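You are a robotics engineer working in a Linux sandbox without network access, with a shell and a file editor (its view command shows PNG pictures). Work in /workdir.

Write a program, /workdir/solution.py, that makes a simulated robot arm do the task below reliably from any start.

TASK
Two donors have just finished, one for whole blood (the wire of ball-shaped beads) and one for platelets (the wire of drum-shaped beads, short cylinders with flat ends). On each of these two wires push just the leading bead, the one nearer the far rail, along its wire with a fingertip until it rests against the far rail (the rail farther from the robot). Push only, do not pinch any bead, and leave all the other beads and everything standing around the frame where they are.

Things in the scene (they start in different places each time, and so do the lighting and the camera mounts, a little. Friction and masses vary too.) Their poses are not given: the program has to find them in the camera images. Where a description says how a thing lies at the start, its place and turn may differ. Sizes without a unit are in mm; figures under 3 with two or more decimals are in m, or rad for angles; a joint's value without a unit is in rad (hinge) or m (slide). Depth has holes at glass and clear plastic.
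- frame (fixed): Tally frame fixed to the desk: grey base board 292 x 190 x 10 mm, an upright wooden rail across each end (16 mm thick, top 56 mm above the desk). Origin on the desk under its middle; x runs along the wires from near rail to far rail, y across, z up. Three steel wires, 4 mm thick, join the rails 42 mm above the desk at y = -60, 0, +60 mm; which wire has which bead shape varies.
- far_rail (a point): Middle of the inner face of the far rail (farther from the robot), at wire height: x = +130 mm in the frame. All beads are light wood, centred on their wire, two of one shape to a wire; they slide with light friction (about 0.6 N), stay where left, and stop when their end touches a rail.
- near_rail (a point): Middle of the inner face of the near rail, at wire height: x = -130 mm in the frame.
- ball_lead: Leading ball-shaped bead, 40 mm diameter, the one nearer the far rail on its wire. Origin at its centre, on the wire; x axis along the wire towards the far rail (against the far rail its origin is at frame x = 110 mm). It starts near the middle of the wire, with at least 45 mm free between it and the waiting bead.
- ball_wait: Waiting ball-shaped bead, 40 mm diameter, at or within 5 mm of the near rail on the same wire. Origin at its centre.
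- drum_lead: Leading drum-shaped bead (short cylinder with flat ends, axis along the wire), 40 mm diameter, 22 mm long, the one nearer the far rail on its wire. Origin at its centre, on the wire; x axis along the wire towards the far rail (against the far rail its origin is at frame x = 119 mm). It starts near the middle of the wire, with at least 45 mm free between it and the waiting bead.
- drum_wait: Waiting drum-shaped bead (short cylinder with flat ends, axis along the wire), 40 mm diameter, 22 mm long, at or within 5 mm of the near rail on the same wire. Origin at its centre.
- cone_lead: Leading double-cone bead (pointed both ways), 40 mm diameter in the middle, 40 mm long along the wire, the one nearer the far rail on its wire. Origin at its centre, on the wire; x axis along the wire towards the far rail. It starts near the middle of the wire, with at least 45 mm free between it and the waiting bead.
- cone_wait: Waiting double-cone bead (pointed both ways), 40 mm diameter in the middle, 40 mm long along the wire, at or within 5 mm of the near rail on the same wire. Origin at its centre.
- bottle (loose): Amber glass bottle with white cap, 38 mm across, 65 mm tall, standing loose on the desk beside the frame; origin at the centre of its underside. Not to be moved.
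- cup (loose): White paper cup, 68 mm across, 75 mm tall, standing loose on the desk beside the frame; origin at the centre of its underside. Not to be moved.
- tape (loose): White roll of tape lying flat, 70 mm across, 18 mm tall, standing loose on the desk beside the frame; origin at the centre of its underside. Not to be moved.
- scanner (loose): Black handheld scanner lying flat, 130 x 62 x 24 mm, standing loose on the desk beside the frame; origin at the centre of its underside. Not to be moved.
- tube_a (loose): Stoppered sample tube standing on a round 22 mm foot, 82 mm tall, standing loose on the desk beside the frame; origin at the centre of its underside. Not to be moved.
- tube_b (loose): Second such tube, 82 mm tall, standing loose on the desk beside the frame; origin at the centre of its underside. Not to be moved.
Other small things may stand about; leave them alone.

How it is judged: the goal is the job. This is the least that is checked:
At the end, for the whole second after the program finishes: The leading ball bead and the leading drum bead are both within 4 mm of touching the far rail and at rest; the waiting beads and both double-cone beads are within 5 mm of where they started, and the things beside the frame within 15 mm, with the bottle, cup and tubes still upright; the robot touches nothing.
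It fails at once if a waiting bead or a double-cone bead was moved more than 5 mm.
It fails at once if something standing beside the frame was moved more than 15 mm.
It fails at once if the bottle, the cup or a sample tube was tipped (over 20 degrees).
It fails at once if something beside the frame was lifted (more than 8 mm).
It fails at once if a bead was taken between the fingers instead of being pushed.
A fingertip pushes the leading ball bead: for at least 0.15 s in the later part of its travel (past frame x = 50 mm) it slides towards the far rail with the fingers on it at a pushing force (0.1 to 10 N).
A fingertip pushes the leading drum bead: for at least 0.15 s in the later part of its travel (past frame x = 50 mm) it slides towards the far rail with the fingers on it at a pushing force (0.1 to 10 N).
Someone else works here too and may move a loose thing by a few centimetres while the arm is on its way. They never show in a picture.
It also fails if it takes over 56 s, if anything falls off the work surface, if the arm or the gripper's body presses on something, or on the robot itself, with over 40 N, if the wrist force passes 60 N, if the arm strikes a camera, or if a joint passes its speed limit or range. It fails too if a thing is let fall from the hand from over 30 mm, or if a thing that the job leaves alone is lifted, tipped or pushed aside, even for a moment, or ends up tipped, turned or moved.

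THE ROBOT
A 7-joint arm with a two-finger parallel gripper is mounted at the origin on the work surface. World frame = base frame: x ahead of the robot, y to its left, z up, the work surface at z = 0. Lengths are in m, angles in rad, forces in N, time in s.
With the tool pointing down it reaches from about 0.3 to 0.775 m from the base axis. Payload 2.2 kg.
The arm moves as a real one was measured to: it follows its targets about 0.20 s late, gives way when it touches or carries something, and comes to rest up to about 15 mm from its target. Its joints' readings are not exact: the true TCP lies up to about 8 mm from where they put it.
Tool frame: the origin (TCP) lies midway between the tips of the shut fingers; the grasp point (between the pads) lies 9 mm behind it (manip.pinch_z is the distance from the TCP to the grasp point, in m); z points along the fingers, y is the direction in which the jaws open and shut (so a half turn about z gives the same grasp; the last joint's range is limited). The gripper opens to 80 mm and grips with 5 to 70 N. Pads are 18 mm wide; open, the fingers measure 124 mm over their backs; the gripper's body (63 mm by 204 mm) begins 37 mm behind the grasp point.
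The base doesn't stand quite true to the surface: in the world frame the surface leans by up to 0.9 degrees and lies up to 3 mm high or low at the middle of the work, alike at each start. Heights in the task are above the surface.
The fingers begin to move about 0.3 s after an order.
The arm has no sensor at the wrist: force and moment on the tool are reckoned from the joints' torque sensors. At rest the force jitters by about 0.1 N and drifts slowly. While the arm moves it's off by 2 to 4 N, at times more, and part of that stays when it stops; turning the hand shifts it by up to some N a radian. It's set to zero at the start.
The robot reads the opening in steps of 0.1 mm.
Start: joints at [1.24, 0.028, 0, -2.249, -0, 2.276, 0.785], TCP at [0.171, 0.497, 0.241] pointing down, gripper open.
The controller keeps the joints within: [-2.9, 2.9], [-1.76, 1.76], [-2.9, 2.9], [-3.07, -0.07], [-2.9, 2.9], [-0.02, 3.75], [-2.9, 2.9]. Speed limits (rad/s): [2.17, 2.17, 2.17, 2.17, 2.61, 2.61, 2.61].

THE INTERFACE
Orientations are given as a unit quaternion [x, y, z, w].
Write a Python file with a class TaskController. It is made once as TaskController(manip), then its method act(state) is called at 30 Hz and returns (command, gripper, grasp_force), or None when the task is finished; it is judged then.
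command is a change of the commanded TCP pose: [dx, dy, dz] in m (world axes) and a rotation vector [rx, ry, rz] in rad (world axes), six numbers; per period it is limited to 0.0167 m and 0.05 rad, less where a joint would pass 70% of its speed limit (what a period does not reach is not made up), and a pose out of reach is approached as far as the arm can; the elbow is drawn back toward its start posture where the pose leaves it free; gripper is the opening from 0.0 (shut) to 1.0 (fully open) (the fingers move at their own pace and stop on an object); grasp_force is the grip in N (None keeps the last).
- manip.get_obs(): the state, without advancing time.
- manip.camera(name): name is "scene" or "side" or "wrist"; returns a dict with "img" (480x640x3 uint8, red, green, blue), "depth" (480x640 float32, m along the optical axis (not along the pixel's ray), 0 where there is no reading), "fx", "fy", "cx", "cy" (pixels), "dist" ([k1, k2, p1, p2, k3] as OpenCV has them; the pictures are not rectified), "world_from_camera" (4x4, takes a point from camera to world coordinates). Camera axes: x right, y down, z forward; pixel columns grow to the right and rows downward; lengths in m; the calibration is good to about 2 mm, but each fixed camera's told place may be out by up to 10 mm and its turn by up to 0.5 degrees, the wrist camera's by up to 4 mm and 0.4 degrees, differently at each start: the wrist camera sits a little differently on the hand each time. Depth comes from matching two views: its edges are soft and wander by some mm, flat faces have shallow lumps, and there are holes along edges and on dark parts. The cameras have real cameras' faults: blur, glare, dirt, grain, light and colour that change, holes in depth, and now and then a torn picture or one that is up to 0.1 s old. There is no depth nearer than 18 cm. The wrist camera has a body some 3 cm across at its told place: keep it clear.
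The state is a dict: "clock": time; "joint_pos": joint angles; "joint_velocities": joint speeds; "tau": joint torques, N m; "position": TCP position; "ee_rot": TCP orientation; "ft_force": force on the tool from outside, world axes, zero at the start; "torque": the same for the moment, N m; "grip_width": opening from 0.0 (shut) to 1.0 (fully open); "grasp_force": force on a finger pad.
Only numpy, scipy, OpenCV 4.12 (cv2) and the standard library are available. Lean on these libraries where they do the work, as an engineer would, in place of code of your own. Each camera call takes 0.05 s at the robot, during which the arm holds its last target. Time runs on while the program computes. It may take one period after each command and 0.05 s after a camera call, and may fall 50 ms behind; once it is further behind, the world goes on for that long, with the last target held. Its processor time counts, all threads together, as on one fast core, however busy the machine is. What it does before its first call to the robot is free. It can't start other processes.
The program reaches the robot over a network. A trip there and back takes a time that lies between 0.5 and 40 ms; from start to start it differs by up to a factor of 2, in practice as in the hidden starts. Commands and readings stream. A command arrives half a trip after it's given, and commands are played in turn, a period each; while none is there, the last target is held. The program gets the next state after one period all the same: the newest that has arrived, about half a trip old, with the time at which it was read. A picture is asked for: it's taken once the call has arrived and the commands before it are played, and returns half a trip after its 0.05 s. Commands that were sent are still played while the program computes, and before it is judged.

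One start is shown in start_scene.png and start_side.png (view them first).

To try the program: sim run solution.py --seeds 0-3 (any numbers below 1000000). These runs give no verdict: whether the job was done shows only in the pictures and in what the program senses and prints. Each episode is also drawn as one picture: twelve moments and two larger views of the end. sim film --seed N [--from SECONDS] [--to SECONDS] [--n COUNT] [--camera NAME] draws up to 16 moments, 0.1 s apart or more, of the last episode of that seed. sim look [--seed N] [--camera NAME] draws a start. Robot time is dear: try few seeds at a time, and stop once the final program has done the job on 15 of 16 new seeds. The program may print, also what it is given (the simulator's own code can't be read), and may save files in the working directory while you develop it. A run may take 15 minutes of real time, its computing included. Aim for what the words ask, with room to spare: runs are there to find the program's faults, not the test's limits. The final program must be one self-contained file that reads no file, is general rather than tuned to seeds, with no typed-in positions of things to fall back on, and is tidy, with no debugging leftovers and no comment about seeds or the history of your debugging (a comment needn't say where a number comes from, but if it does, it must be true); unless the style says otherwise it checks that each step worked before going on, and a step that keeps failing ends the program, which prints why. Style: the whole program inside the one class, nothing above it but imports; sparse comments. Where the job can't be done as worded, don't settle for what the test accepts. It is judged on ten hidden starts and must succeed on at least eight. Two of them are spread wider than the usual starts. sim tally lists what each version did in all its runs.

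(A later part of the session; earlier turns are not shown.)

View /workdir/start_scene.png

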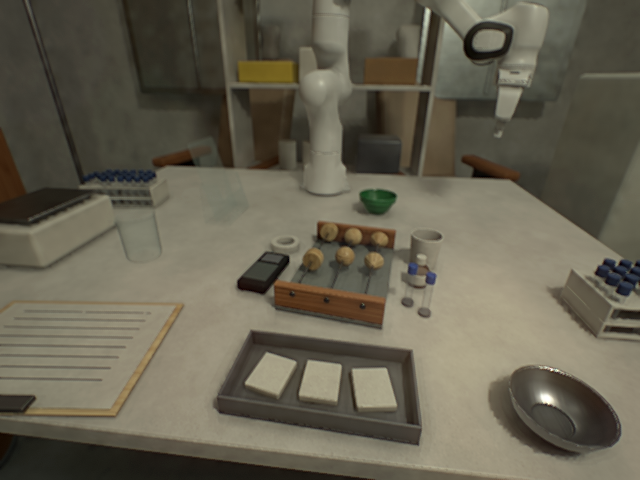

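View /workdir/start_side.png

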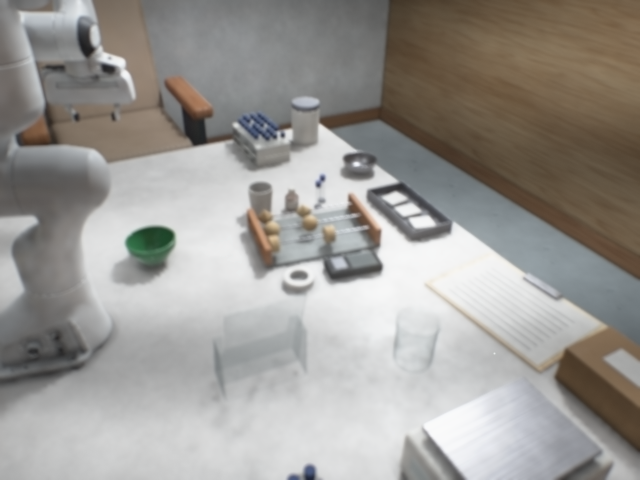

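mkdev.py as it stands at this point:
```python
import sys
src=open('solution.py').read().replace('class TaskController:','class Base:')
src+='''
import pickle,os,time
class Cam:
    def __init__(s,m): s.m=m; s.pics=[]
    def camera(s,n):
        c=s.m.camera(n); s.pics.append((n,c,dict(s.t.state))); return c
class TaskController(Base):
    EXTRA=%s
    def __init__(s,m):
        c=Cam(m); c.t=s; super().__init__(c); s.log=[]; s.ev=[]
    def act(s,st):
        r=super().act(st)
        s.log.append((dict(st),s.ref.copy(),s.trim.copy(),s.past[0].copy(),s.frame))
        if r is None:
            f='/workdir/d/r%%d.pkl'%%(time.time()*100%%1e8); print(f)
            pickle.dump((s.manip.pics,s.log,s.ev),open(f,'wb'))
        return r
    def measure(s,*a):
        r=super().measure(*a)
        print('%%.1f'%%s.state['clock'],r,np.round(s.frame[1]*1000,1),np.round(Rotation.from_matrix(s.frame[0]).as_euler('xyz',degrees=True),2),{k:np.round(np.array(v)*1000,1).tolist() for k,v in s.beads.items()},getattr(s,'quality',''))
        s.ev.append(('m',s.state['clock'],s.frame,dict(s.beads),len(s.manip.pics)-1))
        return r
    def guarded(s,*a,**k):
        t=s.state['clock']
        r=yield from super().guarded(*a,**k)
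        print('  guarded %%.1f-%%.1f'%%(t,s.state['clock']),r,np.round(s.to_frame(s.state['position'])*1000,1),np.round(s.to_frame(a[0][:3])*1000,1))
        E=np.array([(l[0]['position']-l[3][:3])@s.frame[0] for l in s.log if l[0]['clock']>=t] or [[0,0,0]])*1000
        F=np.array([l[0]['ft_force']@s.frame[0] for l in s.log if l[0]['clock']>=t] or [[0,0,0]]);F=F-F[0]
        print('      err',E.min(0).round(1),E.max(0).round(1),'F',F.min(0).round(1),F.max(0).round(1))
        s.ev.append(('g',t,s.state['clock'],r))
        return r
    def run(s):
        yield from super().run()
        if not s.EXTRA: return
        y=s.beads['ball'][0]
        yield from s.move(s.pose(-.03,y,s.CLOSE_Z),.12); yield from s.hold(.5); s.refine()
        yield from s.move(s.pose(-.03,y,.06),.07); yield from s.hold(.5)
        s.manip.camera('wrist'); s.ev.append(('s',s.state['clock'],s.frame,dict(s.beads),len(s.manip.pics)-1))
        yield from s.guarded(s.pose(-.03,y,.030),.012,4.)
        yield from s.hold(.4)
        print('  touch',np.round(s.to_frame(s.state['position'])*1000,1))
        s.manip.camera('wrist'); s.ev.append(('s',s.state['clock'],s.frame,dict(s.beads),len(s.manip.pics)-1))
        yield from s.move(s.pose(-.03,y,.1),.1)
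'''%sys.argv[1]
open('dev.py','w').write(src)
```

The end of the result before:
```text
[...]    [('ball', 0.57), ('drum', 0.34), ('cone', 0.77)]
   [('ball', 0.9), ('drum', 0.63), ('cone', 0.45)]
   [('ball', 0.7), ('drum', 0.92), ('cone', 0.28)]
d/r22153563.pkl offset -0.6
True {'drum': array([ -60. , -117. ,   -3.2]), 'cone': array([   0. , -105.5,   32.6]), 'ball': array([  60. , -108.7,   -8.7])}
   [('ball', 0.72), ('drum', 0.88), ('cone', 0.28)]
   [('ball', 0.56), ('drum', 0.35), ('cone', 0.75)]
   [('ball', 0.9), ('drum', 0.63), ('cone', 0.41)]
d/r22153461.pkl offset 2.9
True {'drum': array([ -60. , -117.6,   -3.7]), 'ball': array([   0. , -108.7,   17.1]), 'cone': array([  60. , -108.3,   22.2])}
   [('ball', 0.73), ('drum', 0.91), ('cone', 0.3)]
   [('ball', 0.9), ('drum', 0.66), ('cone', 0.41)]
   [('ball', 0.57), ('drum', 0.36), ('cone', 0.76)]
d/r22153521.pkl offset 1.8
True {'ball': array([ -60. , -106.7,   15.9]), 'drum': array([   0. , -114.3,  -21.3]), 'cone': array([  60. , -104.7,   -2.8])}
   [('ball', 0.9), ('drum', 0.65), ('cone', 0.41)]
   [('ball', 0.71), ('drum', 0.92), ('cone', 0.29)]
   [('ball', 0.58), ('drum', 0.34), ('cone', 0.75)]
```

```bash
cd /workdir; python3 - <<'E'
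s=open('mkdev.py').read()
s=s.replace("        if not s.EXTRA: return","        print('offset',s.wrist_offset)\n        if not s.EXTRA: return")
s=s.replace("        s.ev.append(('g',","        Z=np.array([s.to_frame(l[0]['position'])[2] for l in s.log if l[0]['clock']>=t] or [0]); print('      low x err',E[Z<.064,0].min().round(1) if (Z<.064).any() else None,'zmin',round(Z.min()*1000,1))\n        s.ev.append(('g',")
open('mkdev.py','w').write(s)
E
python3 mkdev.py False; sim run dev.py --seeds 10-12
```

```text
seed 10: ran (29.04 s, 1.05 s of it while the program computed)
  peaks (forces smoothed over 0.04 s; joint_speed as a share of its limit): {'wrist_N': 6.94, 'joint_speed': 0.33}
  printed:
    4.0 True [556.3 -69.8   1. ] [  0.31  -0.92 -14.87] {'drum': [-60.0, -117.9, 27.9], 'ball': [0.0, -105.4, -12.4], 'cone': [60.0, -107.5, 8.7]} 
      guarded 7.3-8.7 True [-58.8   0.   54. ] [-58.9  -0.   49.5]
          err [-3.9 -2.2 -0.8] [0.6 0.  1.2] F [-1.6 -0.7 -0.4] [0.  0.8 1.7]
          low x err 0.1 zmin 54.7
      guarded 8.7-12.3 True [59.3  0.3 49.3] [66.5 -0.  49.5]
          err [-1.5 -0.1 -0.5] [0.4 0.4 1.1] F [-2.4 -2.3 -4.4] [0.2 0.  0. ]
          low x err -1.5 zmin 49.0
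      guarded 12.3-13.6 False [77.9 -0.1 49.2] [85.5  0.  49.5]
          err [-4.6 -0.1 -0.4] [ 0.3  0.3 -0.1] F [-4.3 -0.6  0. ] [0.4 0.5 2.8]
          low x err -4.6 zmin 49.1
    16.0 True [556.9 -69.8   1.3] [  0.31  -0.94 -14.92] {'drum': [-60.0, -117.1, 27.2], 'ball': [0.0, -105.7, 110.3], 'cone': [60.0, -107.6, 8.1]} 
      guarded 19.6-20.9 True [-12.9 -59.9  54. ] [-12.8 -60.   49.5]
          err [-2.3 -0.2 -1. ] [-0.2  0.1  1.7] F [-1.3  0.  -0.5] [0.  1.1 1.5]
          low x err -1.7 zmin 54.7
      guarded 20.9-23.7 True [ 75.8 -59.3  49.1] [ 83.  -60.   49.5]
          err [-1.4 -0.6 -0.5] [0.4 0.7 1. ] F [-2.  -1.1 -1.9] [0.3 0.5 0.4]
          low x err -1.4 zmin 49.0
      guarded 23.7-24.9 False [ 92.5 -59.7  49.1] [102.  -60.   49.5]
          err [-5.1  0.3 -0.6] [ 0.2  0.7 -0.4] F [-4.5 -0.7 -0.2] [0.4 0.2 2.8]
          low x err -5.1 zmin 48.9
    27.4 True [556.8 -70.    1.4] [  0.26  -0.97 -15.02] {'drum': [-60.0, -117.4, 119.5], 'ball': [0.0, -105.5, 110.1], 'cone': [60.0, -107.8, 8.3]} 
    Done, gaps to the far rail: ball -0.1 mm, drum -0.5 mm
    offset 0.00045476994992543903
    /workdir/d/r22169568.pkl
seed 11: ran (29.05 s, 1.15 s of it while the program computed)
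  peaks (forces smoothed over 0.04 s; joint_speed as a share of its limit): {'wrist_N': 6.86, 'joint_speed': 0.37}
  printed:
    4.0 True [568.  -52.3   1.7] [  0.16  -1.4  -20.46] {'ball': [-60.0, -107.7, 25.1], 'cone': [0.0, -106.3, -1.3], 'drum': [60.0, -116.7, -7.9]} 
      guarded 7.5-8.9 True [-22.4 -60.   53.8] [-22.4 -60.   49.5]
          err [-2.1 -1.1 -1.1] [0.  0.  1.8] F [-0.7 -1.6 -1.2] [1.5 0.  0.4]
          low x err -1.0 zmin 54.6
      guarded 8.9-11.5 True [ 59.3 -59.6  49.2] [ 66.5 -60.   49.5]
          err [-1.4 -0.7 -0.5] [0.5 0.4 1. ] F [-4.1 -0.9 -0.8] [0.3 1.9 3.2]
          low x err -1.4 zmin 49.0
      guarded 11.5-12.8 True [ 76.8 -59.9  49.1] [ 85.5 -60.   49.5]
          err [-5.8  0.1 -0.6] [ 0.1  0.4 -0.3] F [-3.8  0.  -0.5] [0.5 1.1 2. ]
          low x err -5.8 zmin 48.9
    15.2 True [568.7 -52.    2.2] [  0.16  -1.44 -20.52] {'ball': [-60.0, -107.2, 110.0], 'cone': [0.0, -106.6, -1.1], 'drum': [60.0, -116.3, -10.9]} 
      guarded 18.6-20.1 True [-50.6  60.   53.8] [-50.9  60.   49.5]
          err [-3.1 -1.2 -1. ] [ 0.2 -0.   1.9] F [-1.2 -0.6 -0.4] [0.6 1.5 1.1]
          low x err -0.1 zmin 54.5
      guarded 20.1-23.9 True [76.  59.8 49.7] [83.  60.  49.5]
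          err [-1.9 -1.5 -0.6] [0.5 1.6 1. ] F [-5.  -1.1 -2.2] [0.  2.1 0.8]
          low x err -1.9 zmin 48.9
      guarded 23.9-24.9 False [91.8 60.3 49.4] [102.   60.   49.5]
          err [-3.7 -0.2 -0.3] [0.4 0.4 0.2] F [-4.3 -0.9 -0.3] [0.3 0.6 2.8]
          low x err -3.7 zmin 49.2
    27.4 True [568.6 -51.9   2.3] [  0.17  -1.45 -20.57] {'ball': [-60.0, -107.4, 110.2], 'cone': [0.0, -106.4, -0.8], 'drum': [60.0, -116.3, 119.1]} 
    Done, gaps to the far rail: ball -0.2 mm, drum -0.1 mm
    offset 0.003377928531102246
    /workdir/d/r22169542.pkl
seed 12: ran (27.62 s, 1.11 s of it while the program computed)
  peaks (forces smoothed over 0.04 s; joint_speed as a share of its limit): {'wrist_N': 7.32, 'joint_speed': 0.34}
  printed:
    3.7 True [600.5  62.1   6.5] [  0.4   -0.97 -13.79] {'drum': [-60.0, -114.1, 15.5], 'cone': [0.0, -108.7, 28.0], 'ball': [60.0, -108.6, 31.0]} 
      guarded 7.0-8.4 True [-16.3  60.   53.8] [-16.5  60.   49.5]
          err [-2.5 -1.4 -0.8] [ 0.2 -0.   2. ] F [-1.7 -1.9 -0.6] [0.1 0.3 0.7]
          low x err -0.6 zmin 54.5
      guarded 8.4-10.8 True [59.4 60.1 49.2] [66.5 60.  49.5]
          err [-1.5 -0.5 -0.3] [0.5 0.6 1. ] F [-2.6 -0.8 -2.1] [0.4 1.9 1.6]
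          low x err -1.5 zmin 49.2
      guarded 10.8-12.1 True [78.  60.4 49. ] [85.5 60.  49.5]
          err [-4.5  0.1 -0.6] [ 0.3  0.5 -0.3] F [-3.9 -1.7 -1.2] [0.5 0.1 1.5]
          low x err -4.5 zmin 48.9
    14.5 True [601.   62.4   6.8] [  0.4   -1.02 -13.81] {'drum': [-60.0, -115.0, 17.9], 'cone': [0.0, -108.7, 28.2], 'ball': [60.0, -108.7, 110.4]} 
      guarded 18.0-19.4 True [-22.2 -59.9  53.9] [-22.1 -60.   49.5]
          err [-2.2 -0.8 -0.9] [-0.1  0.1  1.7] F [-0.9 -0.1 -0.4] [1.1 2.2 1.6]
          low x err -1.3 zmin 54.6
      guarded 19.4-22.5 True [ 75.7 -59.5  49.1] [ 83.  -60.   49.5]
          err [-1.5 -0.4 -0.5] [0.4 0.5 1. ] F [-2.9 -2.6 -3.3] [0.1 1.1 0. ]
          low x err -1.5 zmin 49.0
      guarded 22.5-23.5 False [ 91.4 -59.7  49.2] [102.  -60.   49.5]
          err [-3.7  0.3 -0.5] [ 0.1  0.5 -0.3] F [-4.3 -2.7 -0.8] [0.5 0.  2.1]
          low x err -3.7 zmin 49.0
    25.9 True [601.2  62.5   6.8] [  0.41  -1.01 -13.82] {'drum': [-60.0, -115.0, 118.9], 'cone': [0.0, -109.0, 27.7], 'ball': [60.0, -108.7, 110.1]} 
    Done, gaps to the far rail: ball -0.1 mm, drum 0.1 mm
    offset 0.0009745240352574972
    /workdir/d/r22169455.pkl
seed 10 drawn, picture: /workdir/pics/film_9_10.png
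seed 11 drawn, picture: /workdir/pics/film_9_11.png
seed 12 drawn, picture: /workdir/pics/film_9_12.png
3 run
```

```bash
cd /workdir; sim film --seed 12 --from 7.5 --to 13.5 --n 8 --camera wrist; sim film --seed 12 --from 7.5 --to 13.5 --n 8 --camera scene
```

```text
picture: /workdir/pics/part_0_12.png
picture: /workdir/pics/part_1_12.png
```

View /workdir/pics/part_0_12.png

View /workdir/pics/part_1_12.png

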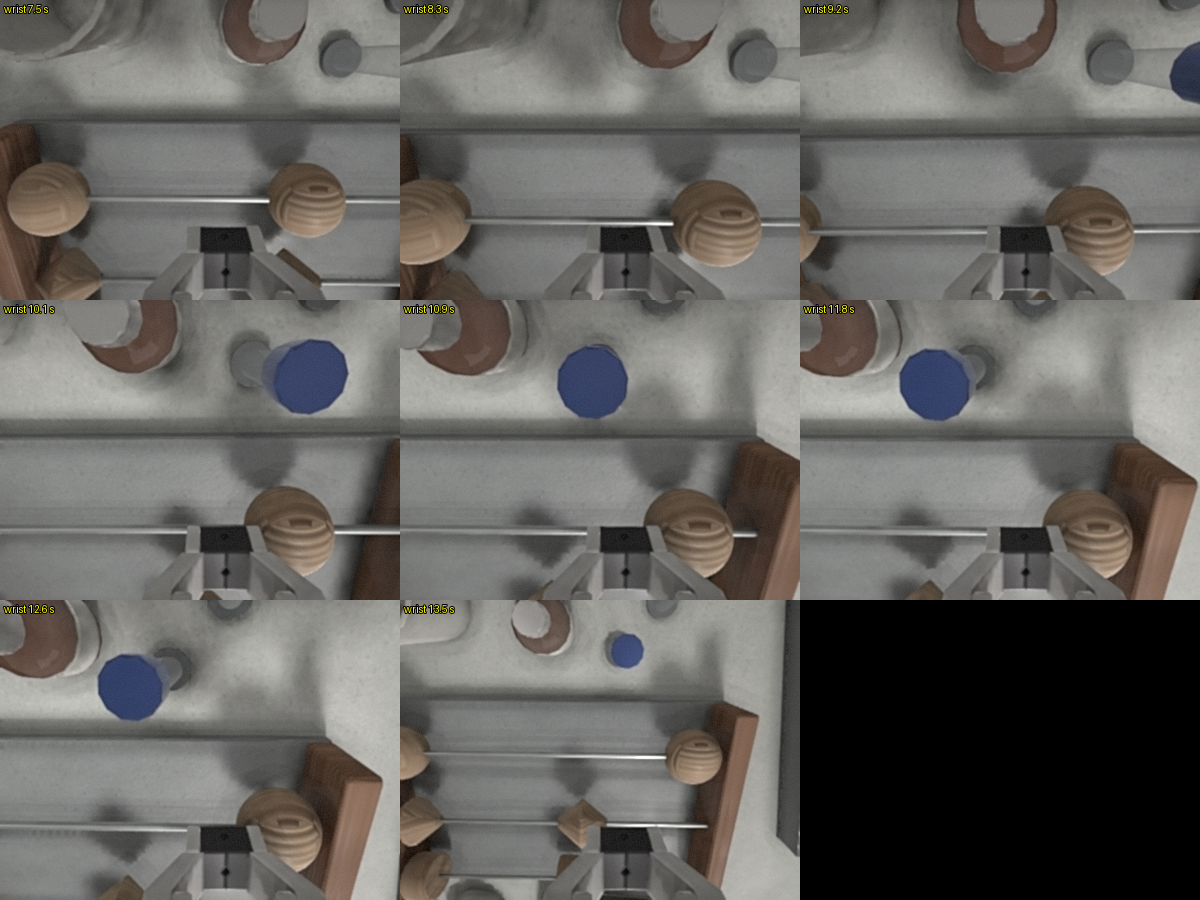

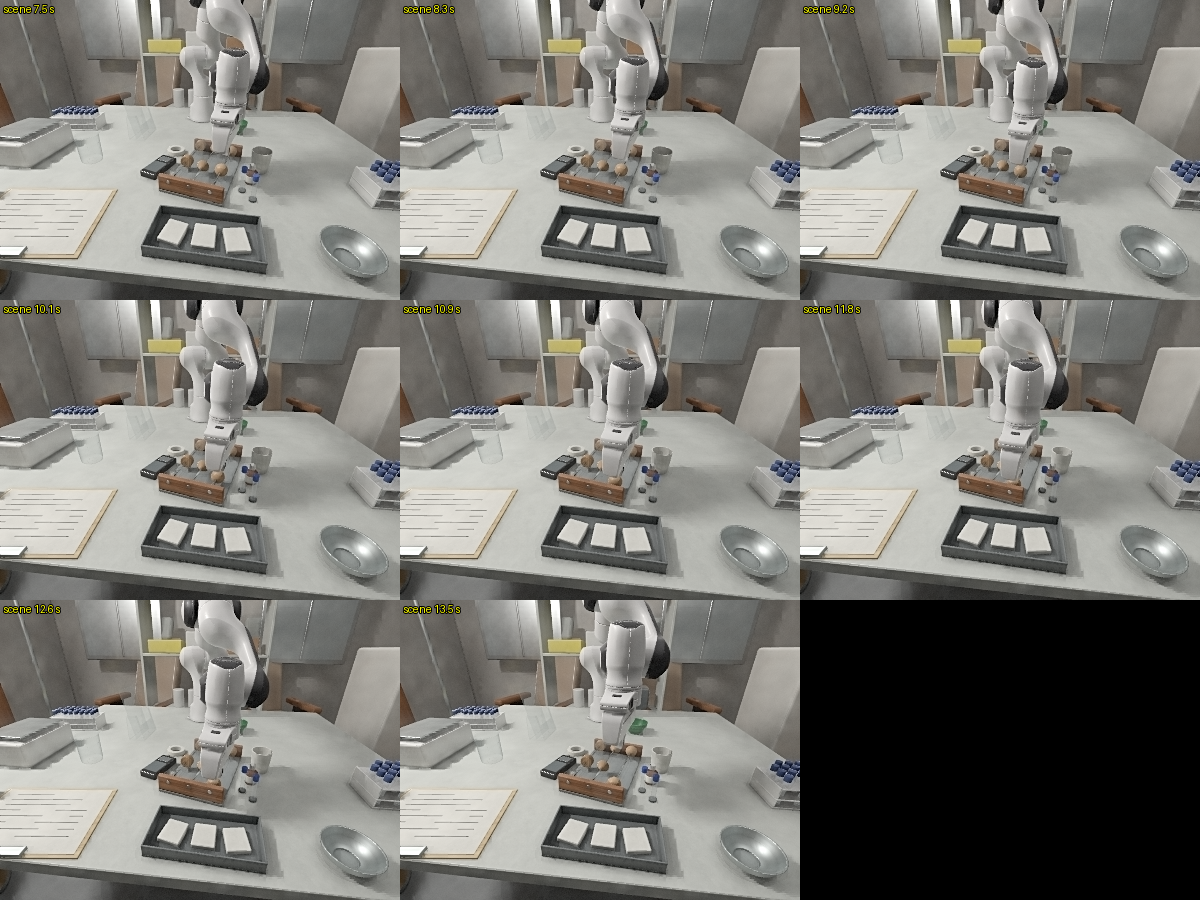

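```bash
cd /workdir; sim run solution.py --seeds 100-107
```

```text
seed 100: ran (27.68 s, 1.18 s of it while the program computed)
  peaks (forces smoothed over 0.04 s; joint_speed as a share of its limit): {'wrist_N': 6.73, 'joint_speed': 0.37}
  printed:
    Done, gaps to the far rail: ball -0.2 mm, drum 0.2 mm
seed 101: ran (29.21 s, 1.04 s of it while the program computed)
  peaks (forces smoothed over 0.04 s; joint_speed as a share of its limit): {'wrist_N': 7.93, 'joint_speed': 0.37}
  printed:
    Done, gaps to the far rail: ball 0.1 mm, drum 0.1 mm
seed 102: ran (29.09 s, 1.28 s of it while the program computed)
  peaks (forces smoothed over 0.04 s; joint_speed as a share of its limit): {'wrist_N': 7.75, 'joint_speed': 0.31}
  printed:
    Done, gaps to the far rail: ball -0.3 mm, drum 0.1 mm
seed 103: ran (28.62 s, 1.26 s of it while the program computed)
  peaks (forces smoothed over 0.04 s; joint_speed as a share of its limit): {'wrist_N': 6.6, 'joint_speed': 0.4}
  printed:
    Done, gaps to the far rail: ball -0.5 mm, drum -0.0 mm
seed 104: ran (28.82 s, 1.12 s of it while the program computed)
  peaks (forces smoothed over 0.04 s; joint_speed as a share of its limit): {'wrist_N': 8.88, 'joint_speed': 0.31}
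  printed:
    Done, gaps to the far rail: ball 0.1 mm, drum 0.6 mm
seed 105: ran (28.08 s, 1.04 s of it while the program computed)
  peaks (forces smoothed over 0.04 s; joint_speed as a share of its limit): {'wrist_N': 6.8, 'joint_speed': 0.35}
  printed:
    Done, gaps to the far rail: ball -0.1 mm, drum 0.1 mm
seed 106: ran (30.19 s, 1.05 s of it while the program computed)
  peaks (forces smoothed over 0.04 s; joint_speed as a share of its limit): {'wrist_N': 9.76, 'joint_speed': 0.36}
  printed:
    Done, gaps to the far rail: ball 0.1 mm, drum 0.4 mm
seed 107: ran (29.7 s, 1.01 s of it while the program computed)
  peaks (forces smoothed over 0.04 s; joint_speed as a share of its limit): {'wrist_N': 6.87, 'joint_speed': 0.39}
  printed:
    Done, gaps to the far rail: ball -0.2 mm, drum -0.5 mm
seed 100 drawn, picture: /workdir/pics/film_17_100.png
seed 101 drawn, picture: /workdir/pics/film_17_101.png
seed 102 drawn, picture: /workdir/pics/film_17_102.png
seed 103 drawn, picture: /workdir/pics/film_17_103.png
seed 104 drawn, picture: /workdir/pics/film_17_104.png
seed 105 drawn, picture: /workdir/pics/film_17_105.png
seed 106 drawn, picture: /workdir/pics/film_17_106.png
seed 107 drawn, picture: /workdir/pics/film_17_107.png
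8 run
```

```bash
cd /workdir; sim run solution.py --seeds 108-115; python3 - <<'E'
import cv2,glob,numpy as np
for k,rng in enumerate((range(100,108),range(108,116))):
    t=[]
    for s in rng:
        im=cv2.imread(glob.glob('pics/film_*_%d.png'%s)[0])
        a=cv2.resize(im[60:170,100:230],(260,220),interpolation=cv2.INTER_CUBIC); b=cv2.resize(im[510:620,1000:1130],(260,220),interpolation=cv2.INTER_CUBIC)
        w=cv2.resize(im[675:,:600],(293,220)); r=np.hstack([a,b,w]); cv2.putText(r,str(s),(3,18),0,.6,(0,255,255),2); t.append(r)
    cv2.imwrite('pics/sum%d.png'%k,np.vstack([np.hstack(t[i:i+2]) for i in range(0,8,2)]))
E
sim tally
```

View /workdir/pics/sum0.png

View /workdir/pics/sum1.png

```text
seed 108: ran (27.62 s, 1.08 s of it while the program computed)
  peaks (forces smoothed over 0.04 s; joint_speed as a share of its limit): {'wrist_N': 6.79, 'joint_speed': 0.35}
  printed:
    Done, gaps to the far rail: ball 0.2 mm, drum 0.3 mm
seed 109: ran (29.12 s, 1.05 s of it while the program computed)
  peaks (forces smoothed over 0.04 s; joint_speed as a share of its limit): {'wrist_N': 8.63, 'joint_speed': 0.34}
  printed:
    Done, gaps to the far rail: ball -0.2 mm, drum -0.3 mm
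seed 110: ran (27.62 s, 1.15 s of it while the program computed)
  peaks (forces smoothed over 0.04 s; joint_speed as a share of its limit): {'wrist_N': 9.12, 'joint_speed': 0.35}
  printed:
    Done, gaps to the far rail: ball 0.0 mm, drum -0.1 mm
seed 111: ran (28.01 s, 1.12 s of it while the program computed)
  peaks (forces smoothed over 0.04 s; joint_speed as a share of its limit): {'wrist_N': 9.24, 'joint_speed': 0.37}
  printed:
    Done, gaps to the far rail: ball -0.0 mm, drum 0.3 mm
seed 112: ran (28.34 s, 1.03 s of it while the program computed)
  peaks (forces smoothed over 0.04 s; joint_speed as a share of its limit): {'wrist_N': 8.7, 'joint_speed': 0.32}
  printed:
    Done, gaps to the far rail: ball -0.2 mm, drum -0.2 mm
seed 113: ran (28.25 s, 1.07 s of it while the program computed)
  peaks (forces smoothed over 0.04 s; joint_speed as a share of its limit): {'wrist_N': 5.97, 'joint_speed': 0.38}
  printed:
    Done, gaps to the far rail: ball 0.5 mm, drum -0.0 mm
seed 114: ran (27.42 s, 1.12 s of it while the program computed)
  peaks (forces smoothed over 0.04 s; joint_speed as a share of its limit): {'wrist_N': 7.94, 'joint_speed': 0.38}
  printed:
    Done, gaps to the far rail: ball -0.3 mm, drum -0.2 mm
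seed 115: ran (28.22 s, 1.07 s of it while the program computed)
  peaks (forces smoothed over 0.04 s; joint_speed as a share of its limit): {'wrist_N': 6.09, 'joint_speed': 0.4}
  printed:
    Done, gaps to the far rail: ball -0.4 mm, drum -0.6 mm
seed 108 drawn, picture: /workdir/pics/film_25_108.png
seed 109 drawn, picture: /workdir/pics/film_25_109.png
seed 110 drawn, picture: /workdir/pics/film_25_110.png
seed 111 drawn, picture: /workdir/pics/film_25_111.png
seed 112 drawn, picture: /workdir/pics/film_25_112.png
seed 113 drawn, picture: /workdir/pics/film_25_113.png
seed 114 drawn, picture: /workdir/pics/film_25_114.png
seed 115 drawn, picture: /workdir/pics/film_25_115.png
8 run
version 1, probe.py: 1 runs, on seeds 1; peak wrist force 1 N, highest fall 0 mm, largest shift of a thing to be left alone 0 mm
version 2, dev.py: 1 runs, on seeds 1; peak wrist force 16 N, highest fall 0 mm, largest shift of a thing to be left alone 0 mm
version 3, dev.py: 4 runs, on seeds 0-3; peak wrist force 8 N, highest fall 0 mm, largest shift of a thing to be left alone 0 mm
version 4, dev.py: 3 runs, on seeds 10-12; peak wrist force 7 N, highest fall 0 mm, largest shift of a thing to be left alone 0 mm
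version 5, solution.py as it stands: 16 runs, on seeds 100-115; peak wrist force 10 N, highest fall 0 mm, largest shift of a thing to be left alone 0 mm
```

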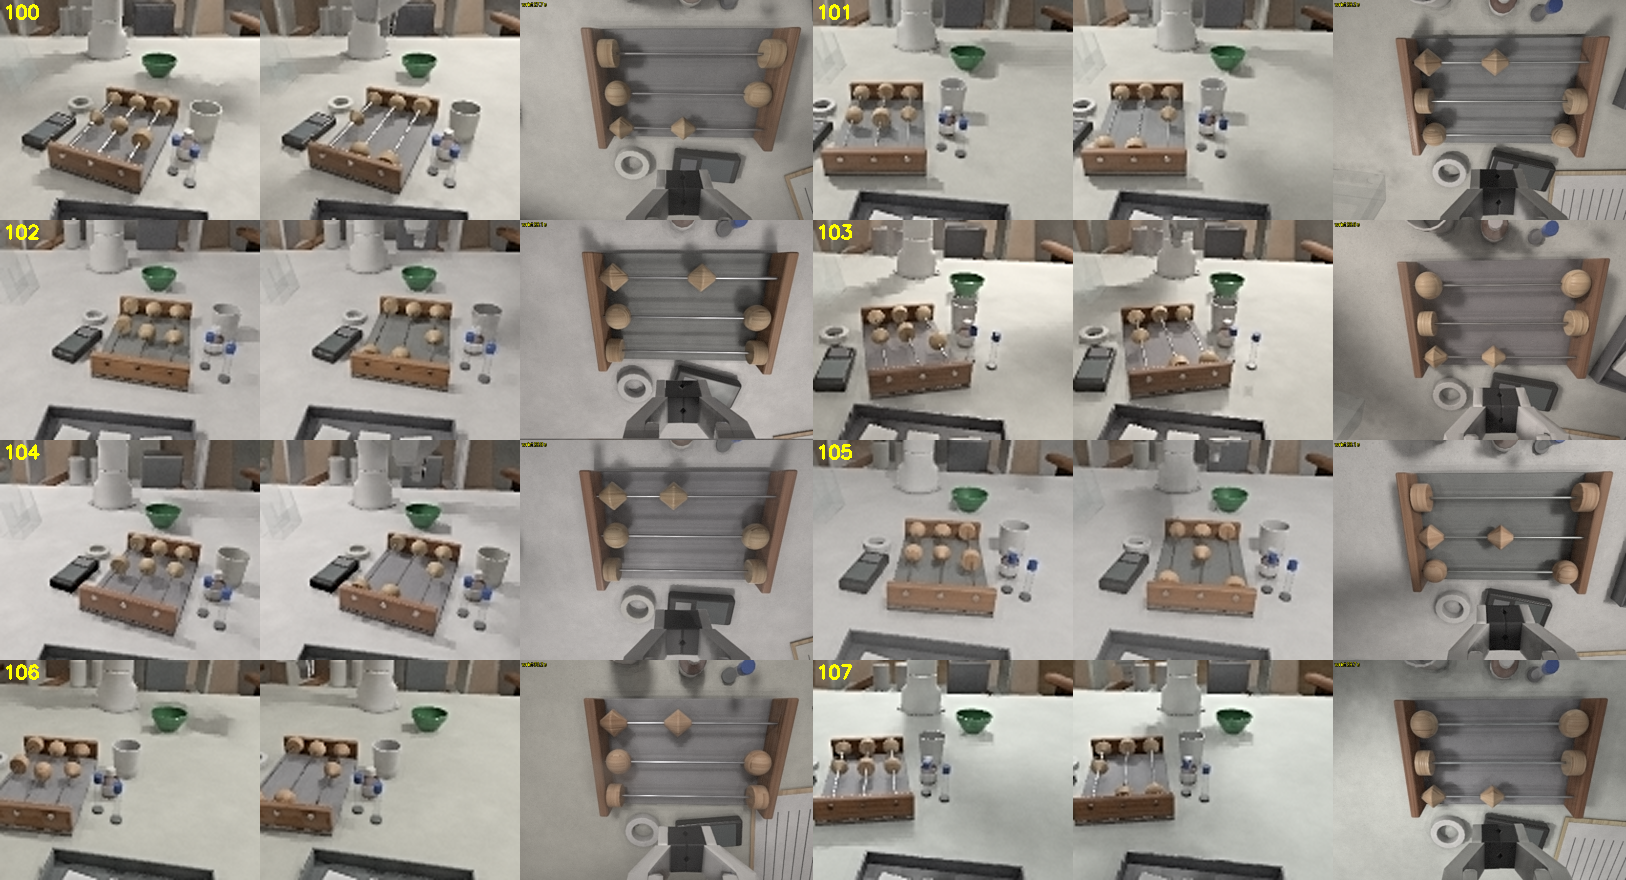

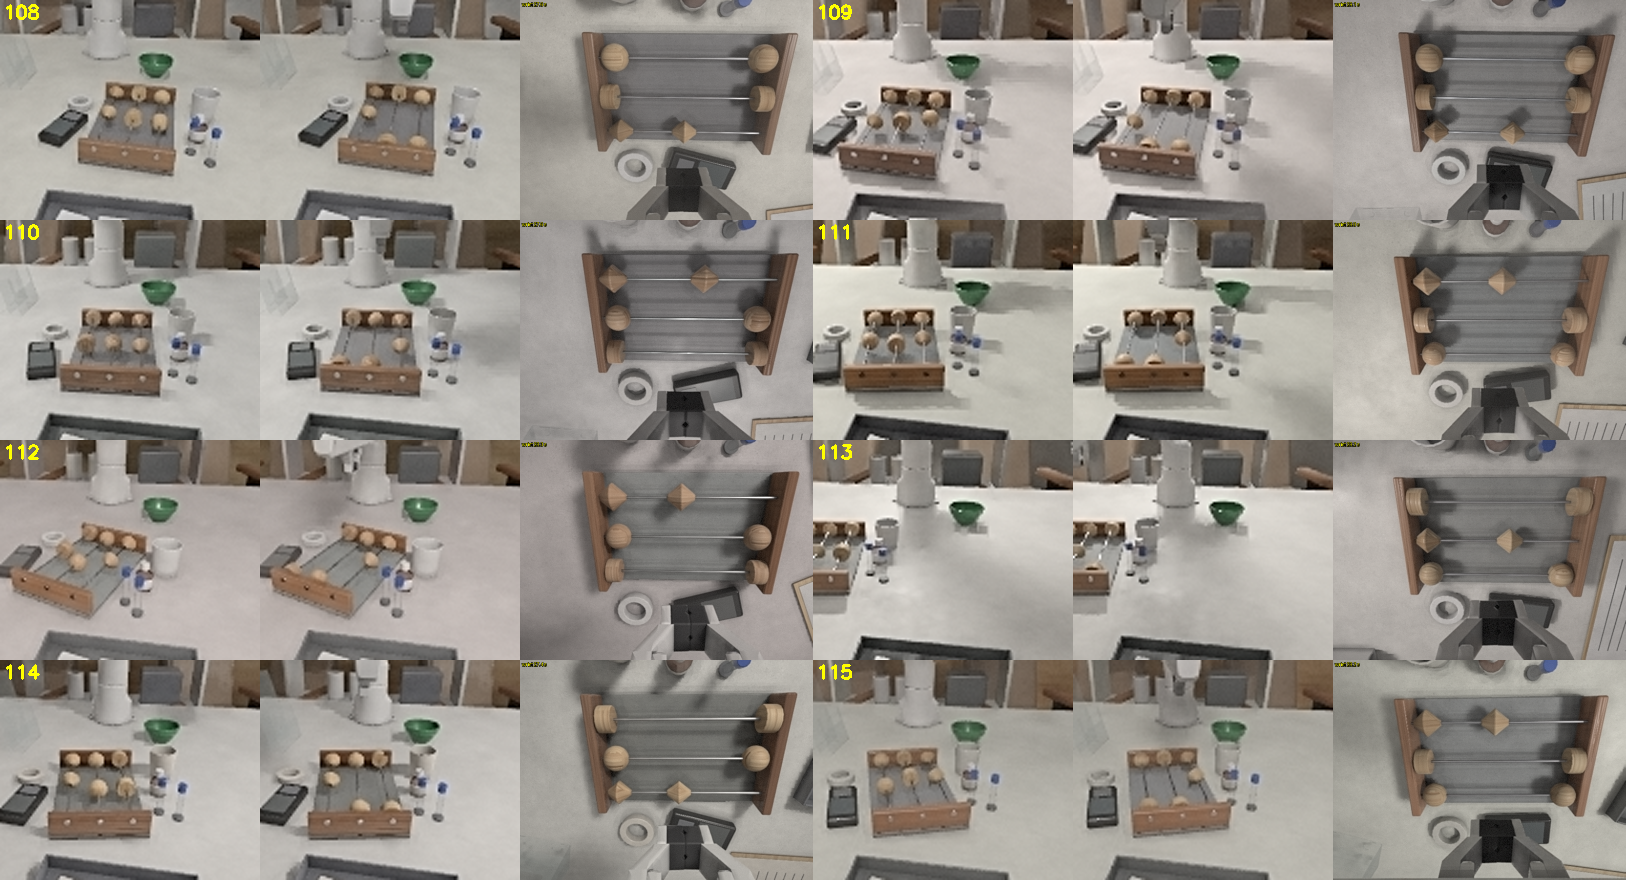

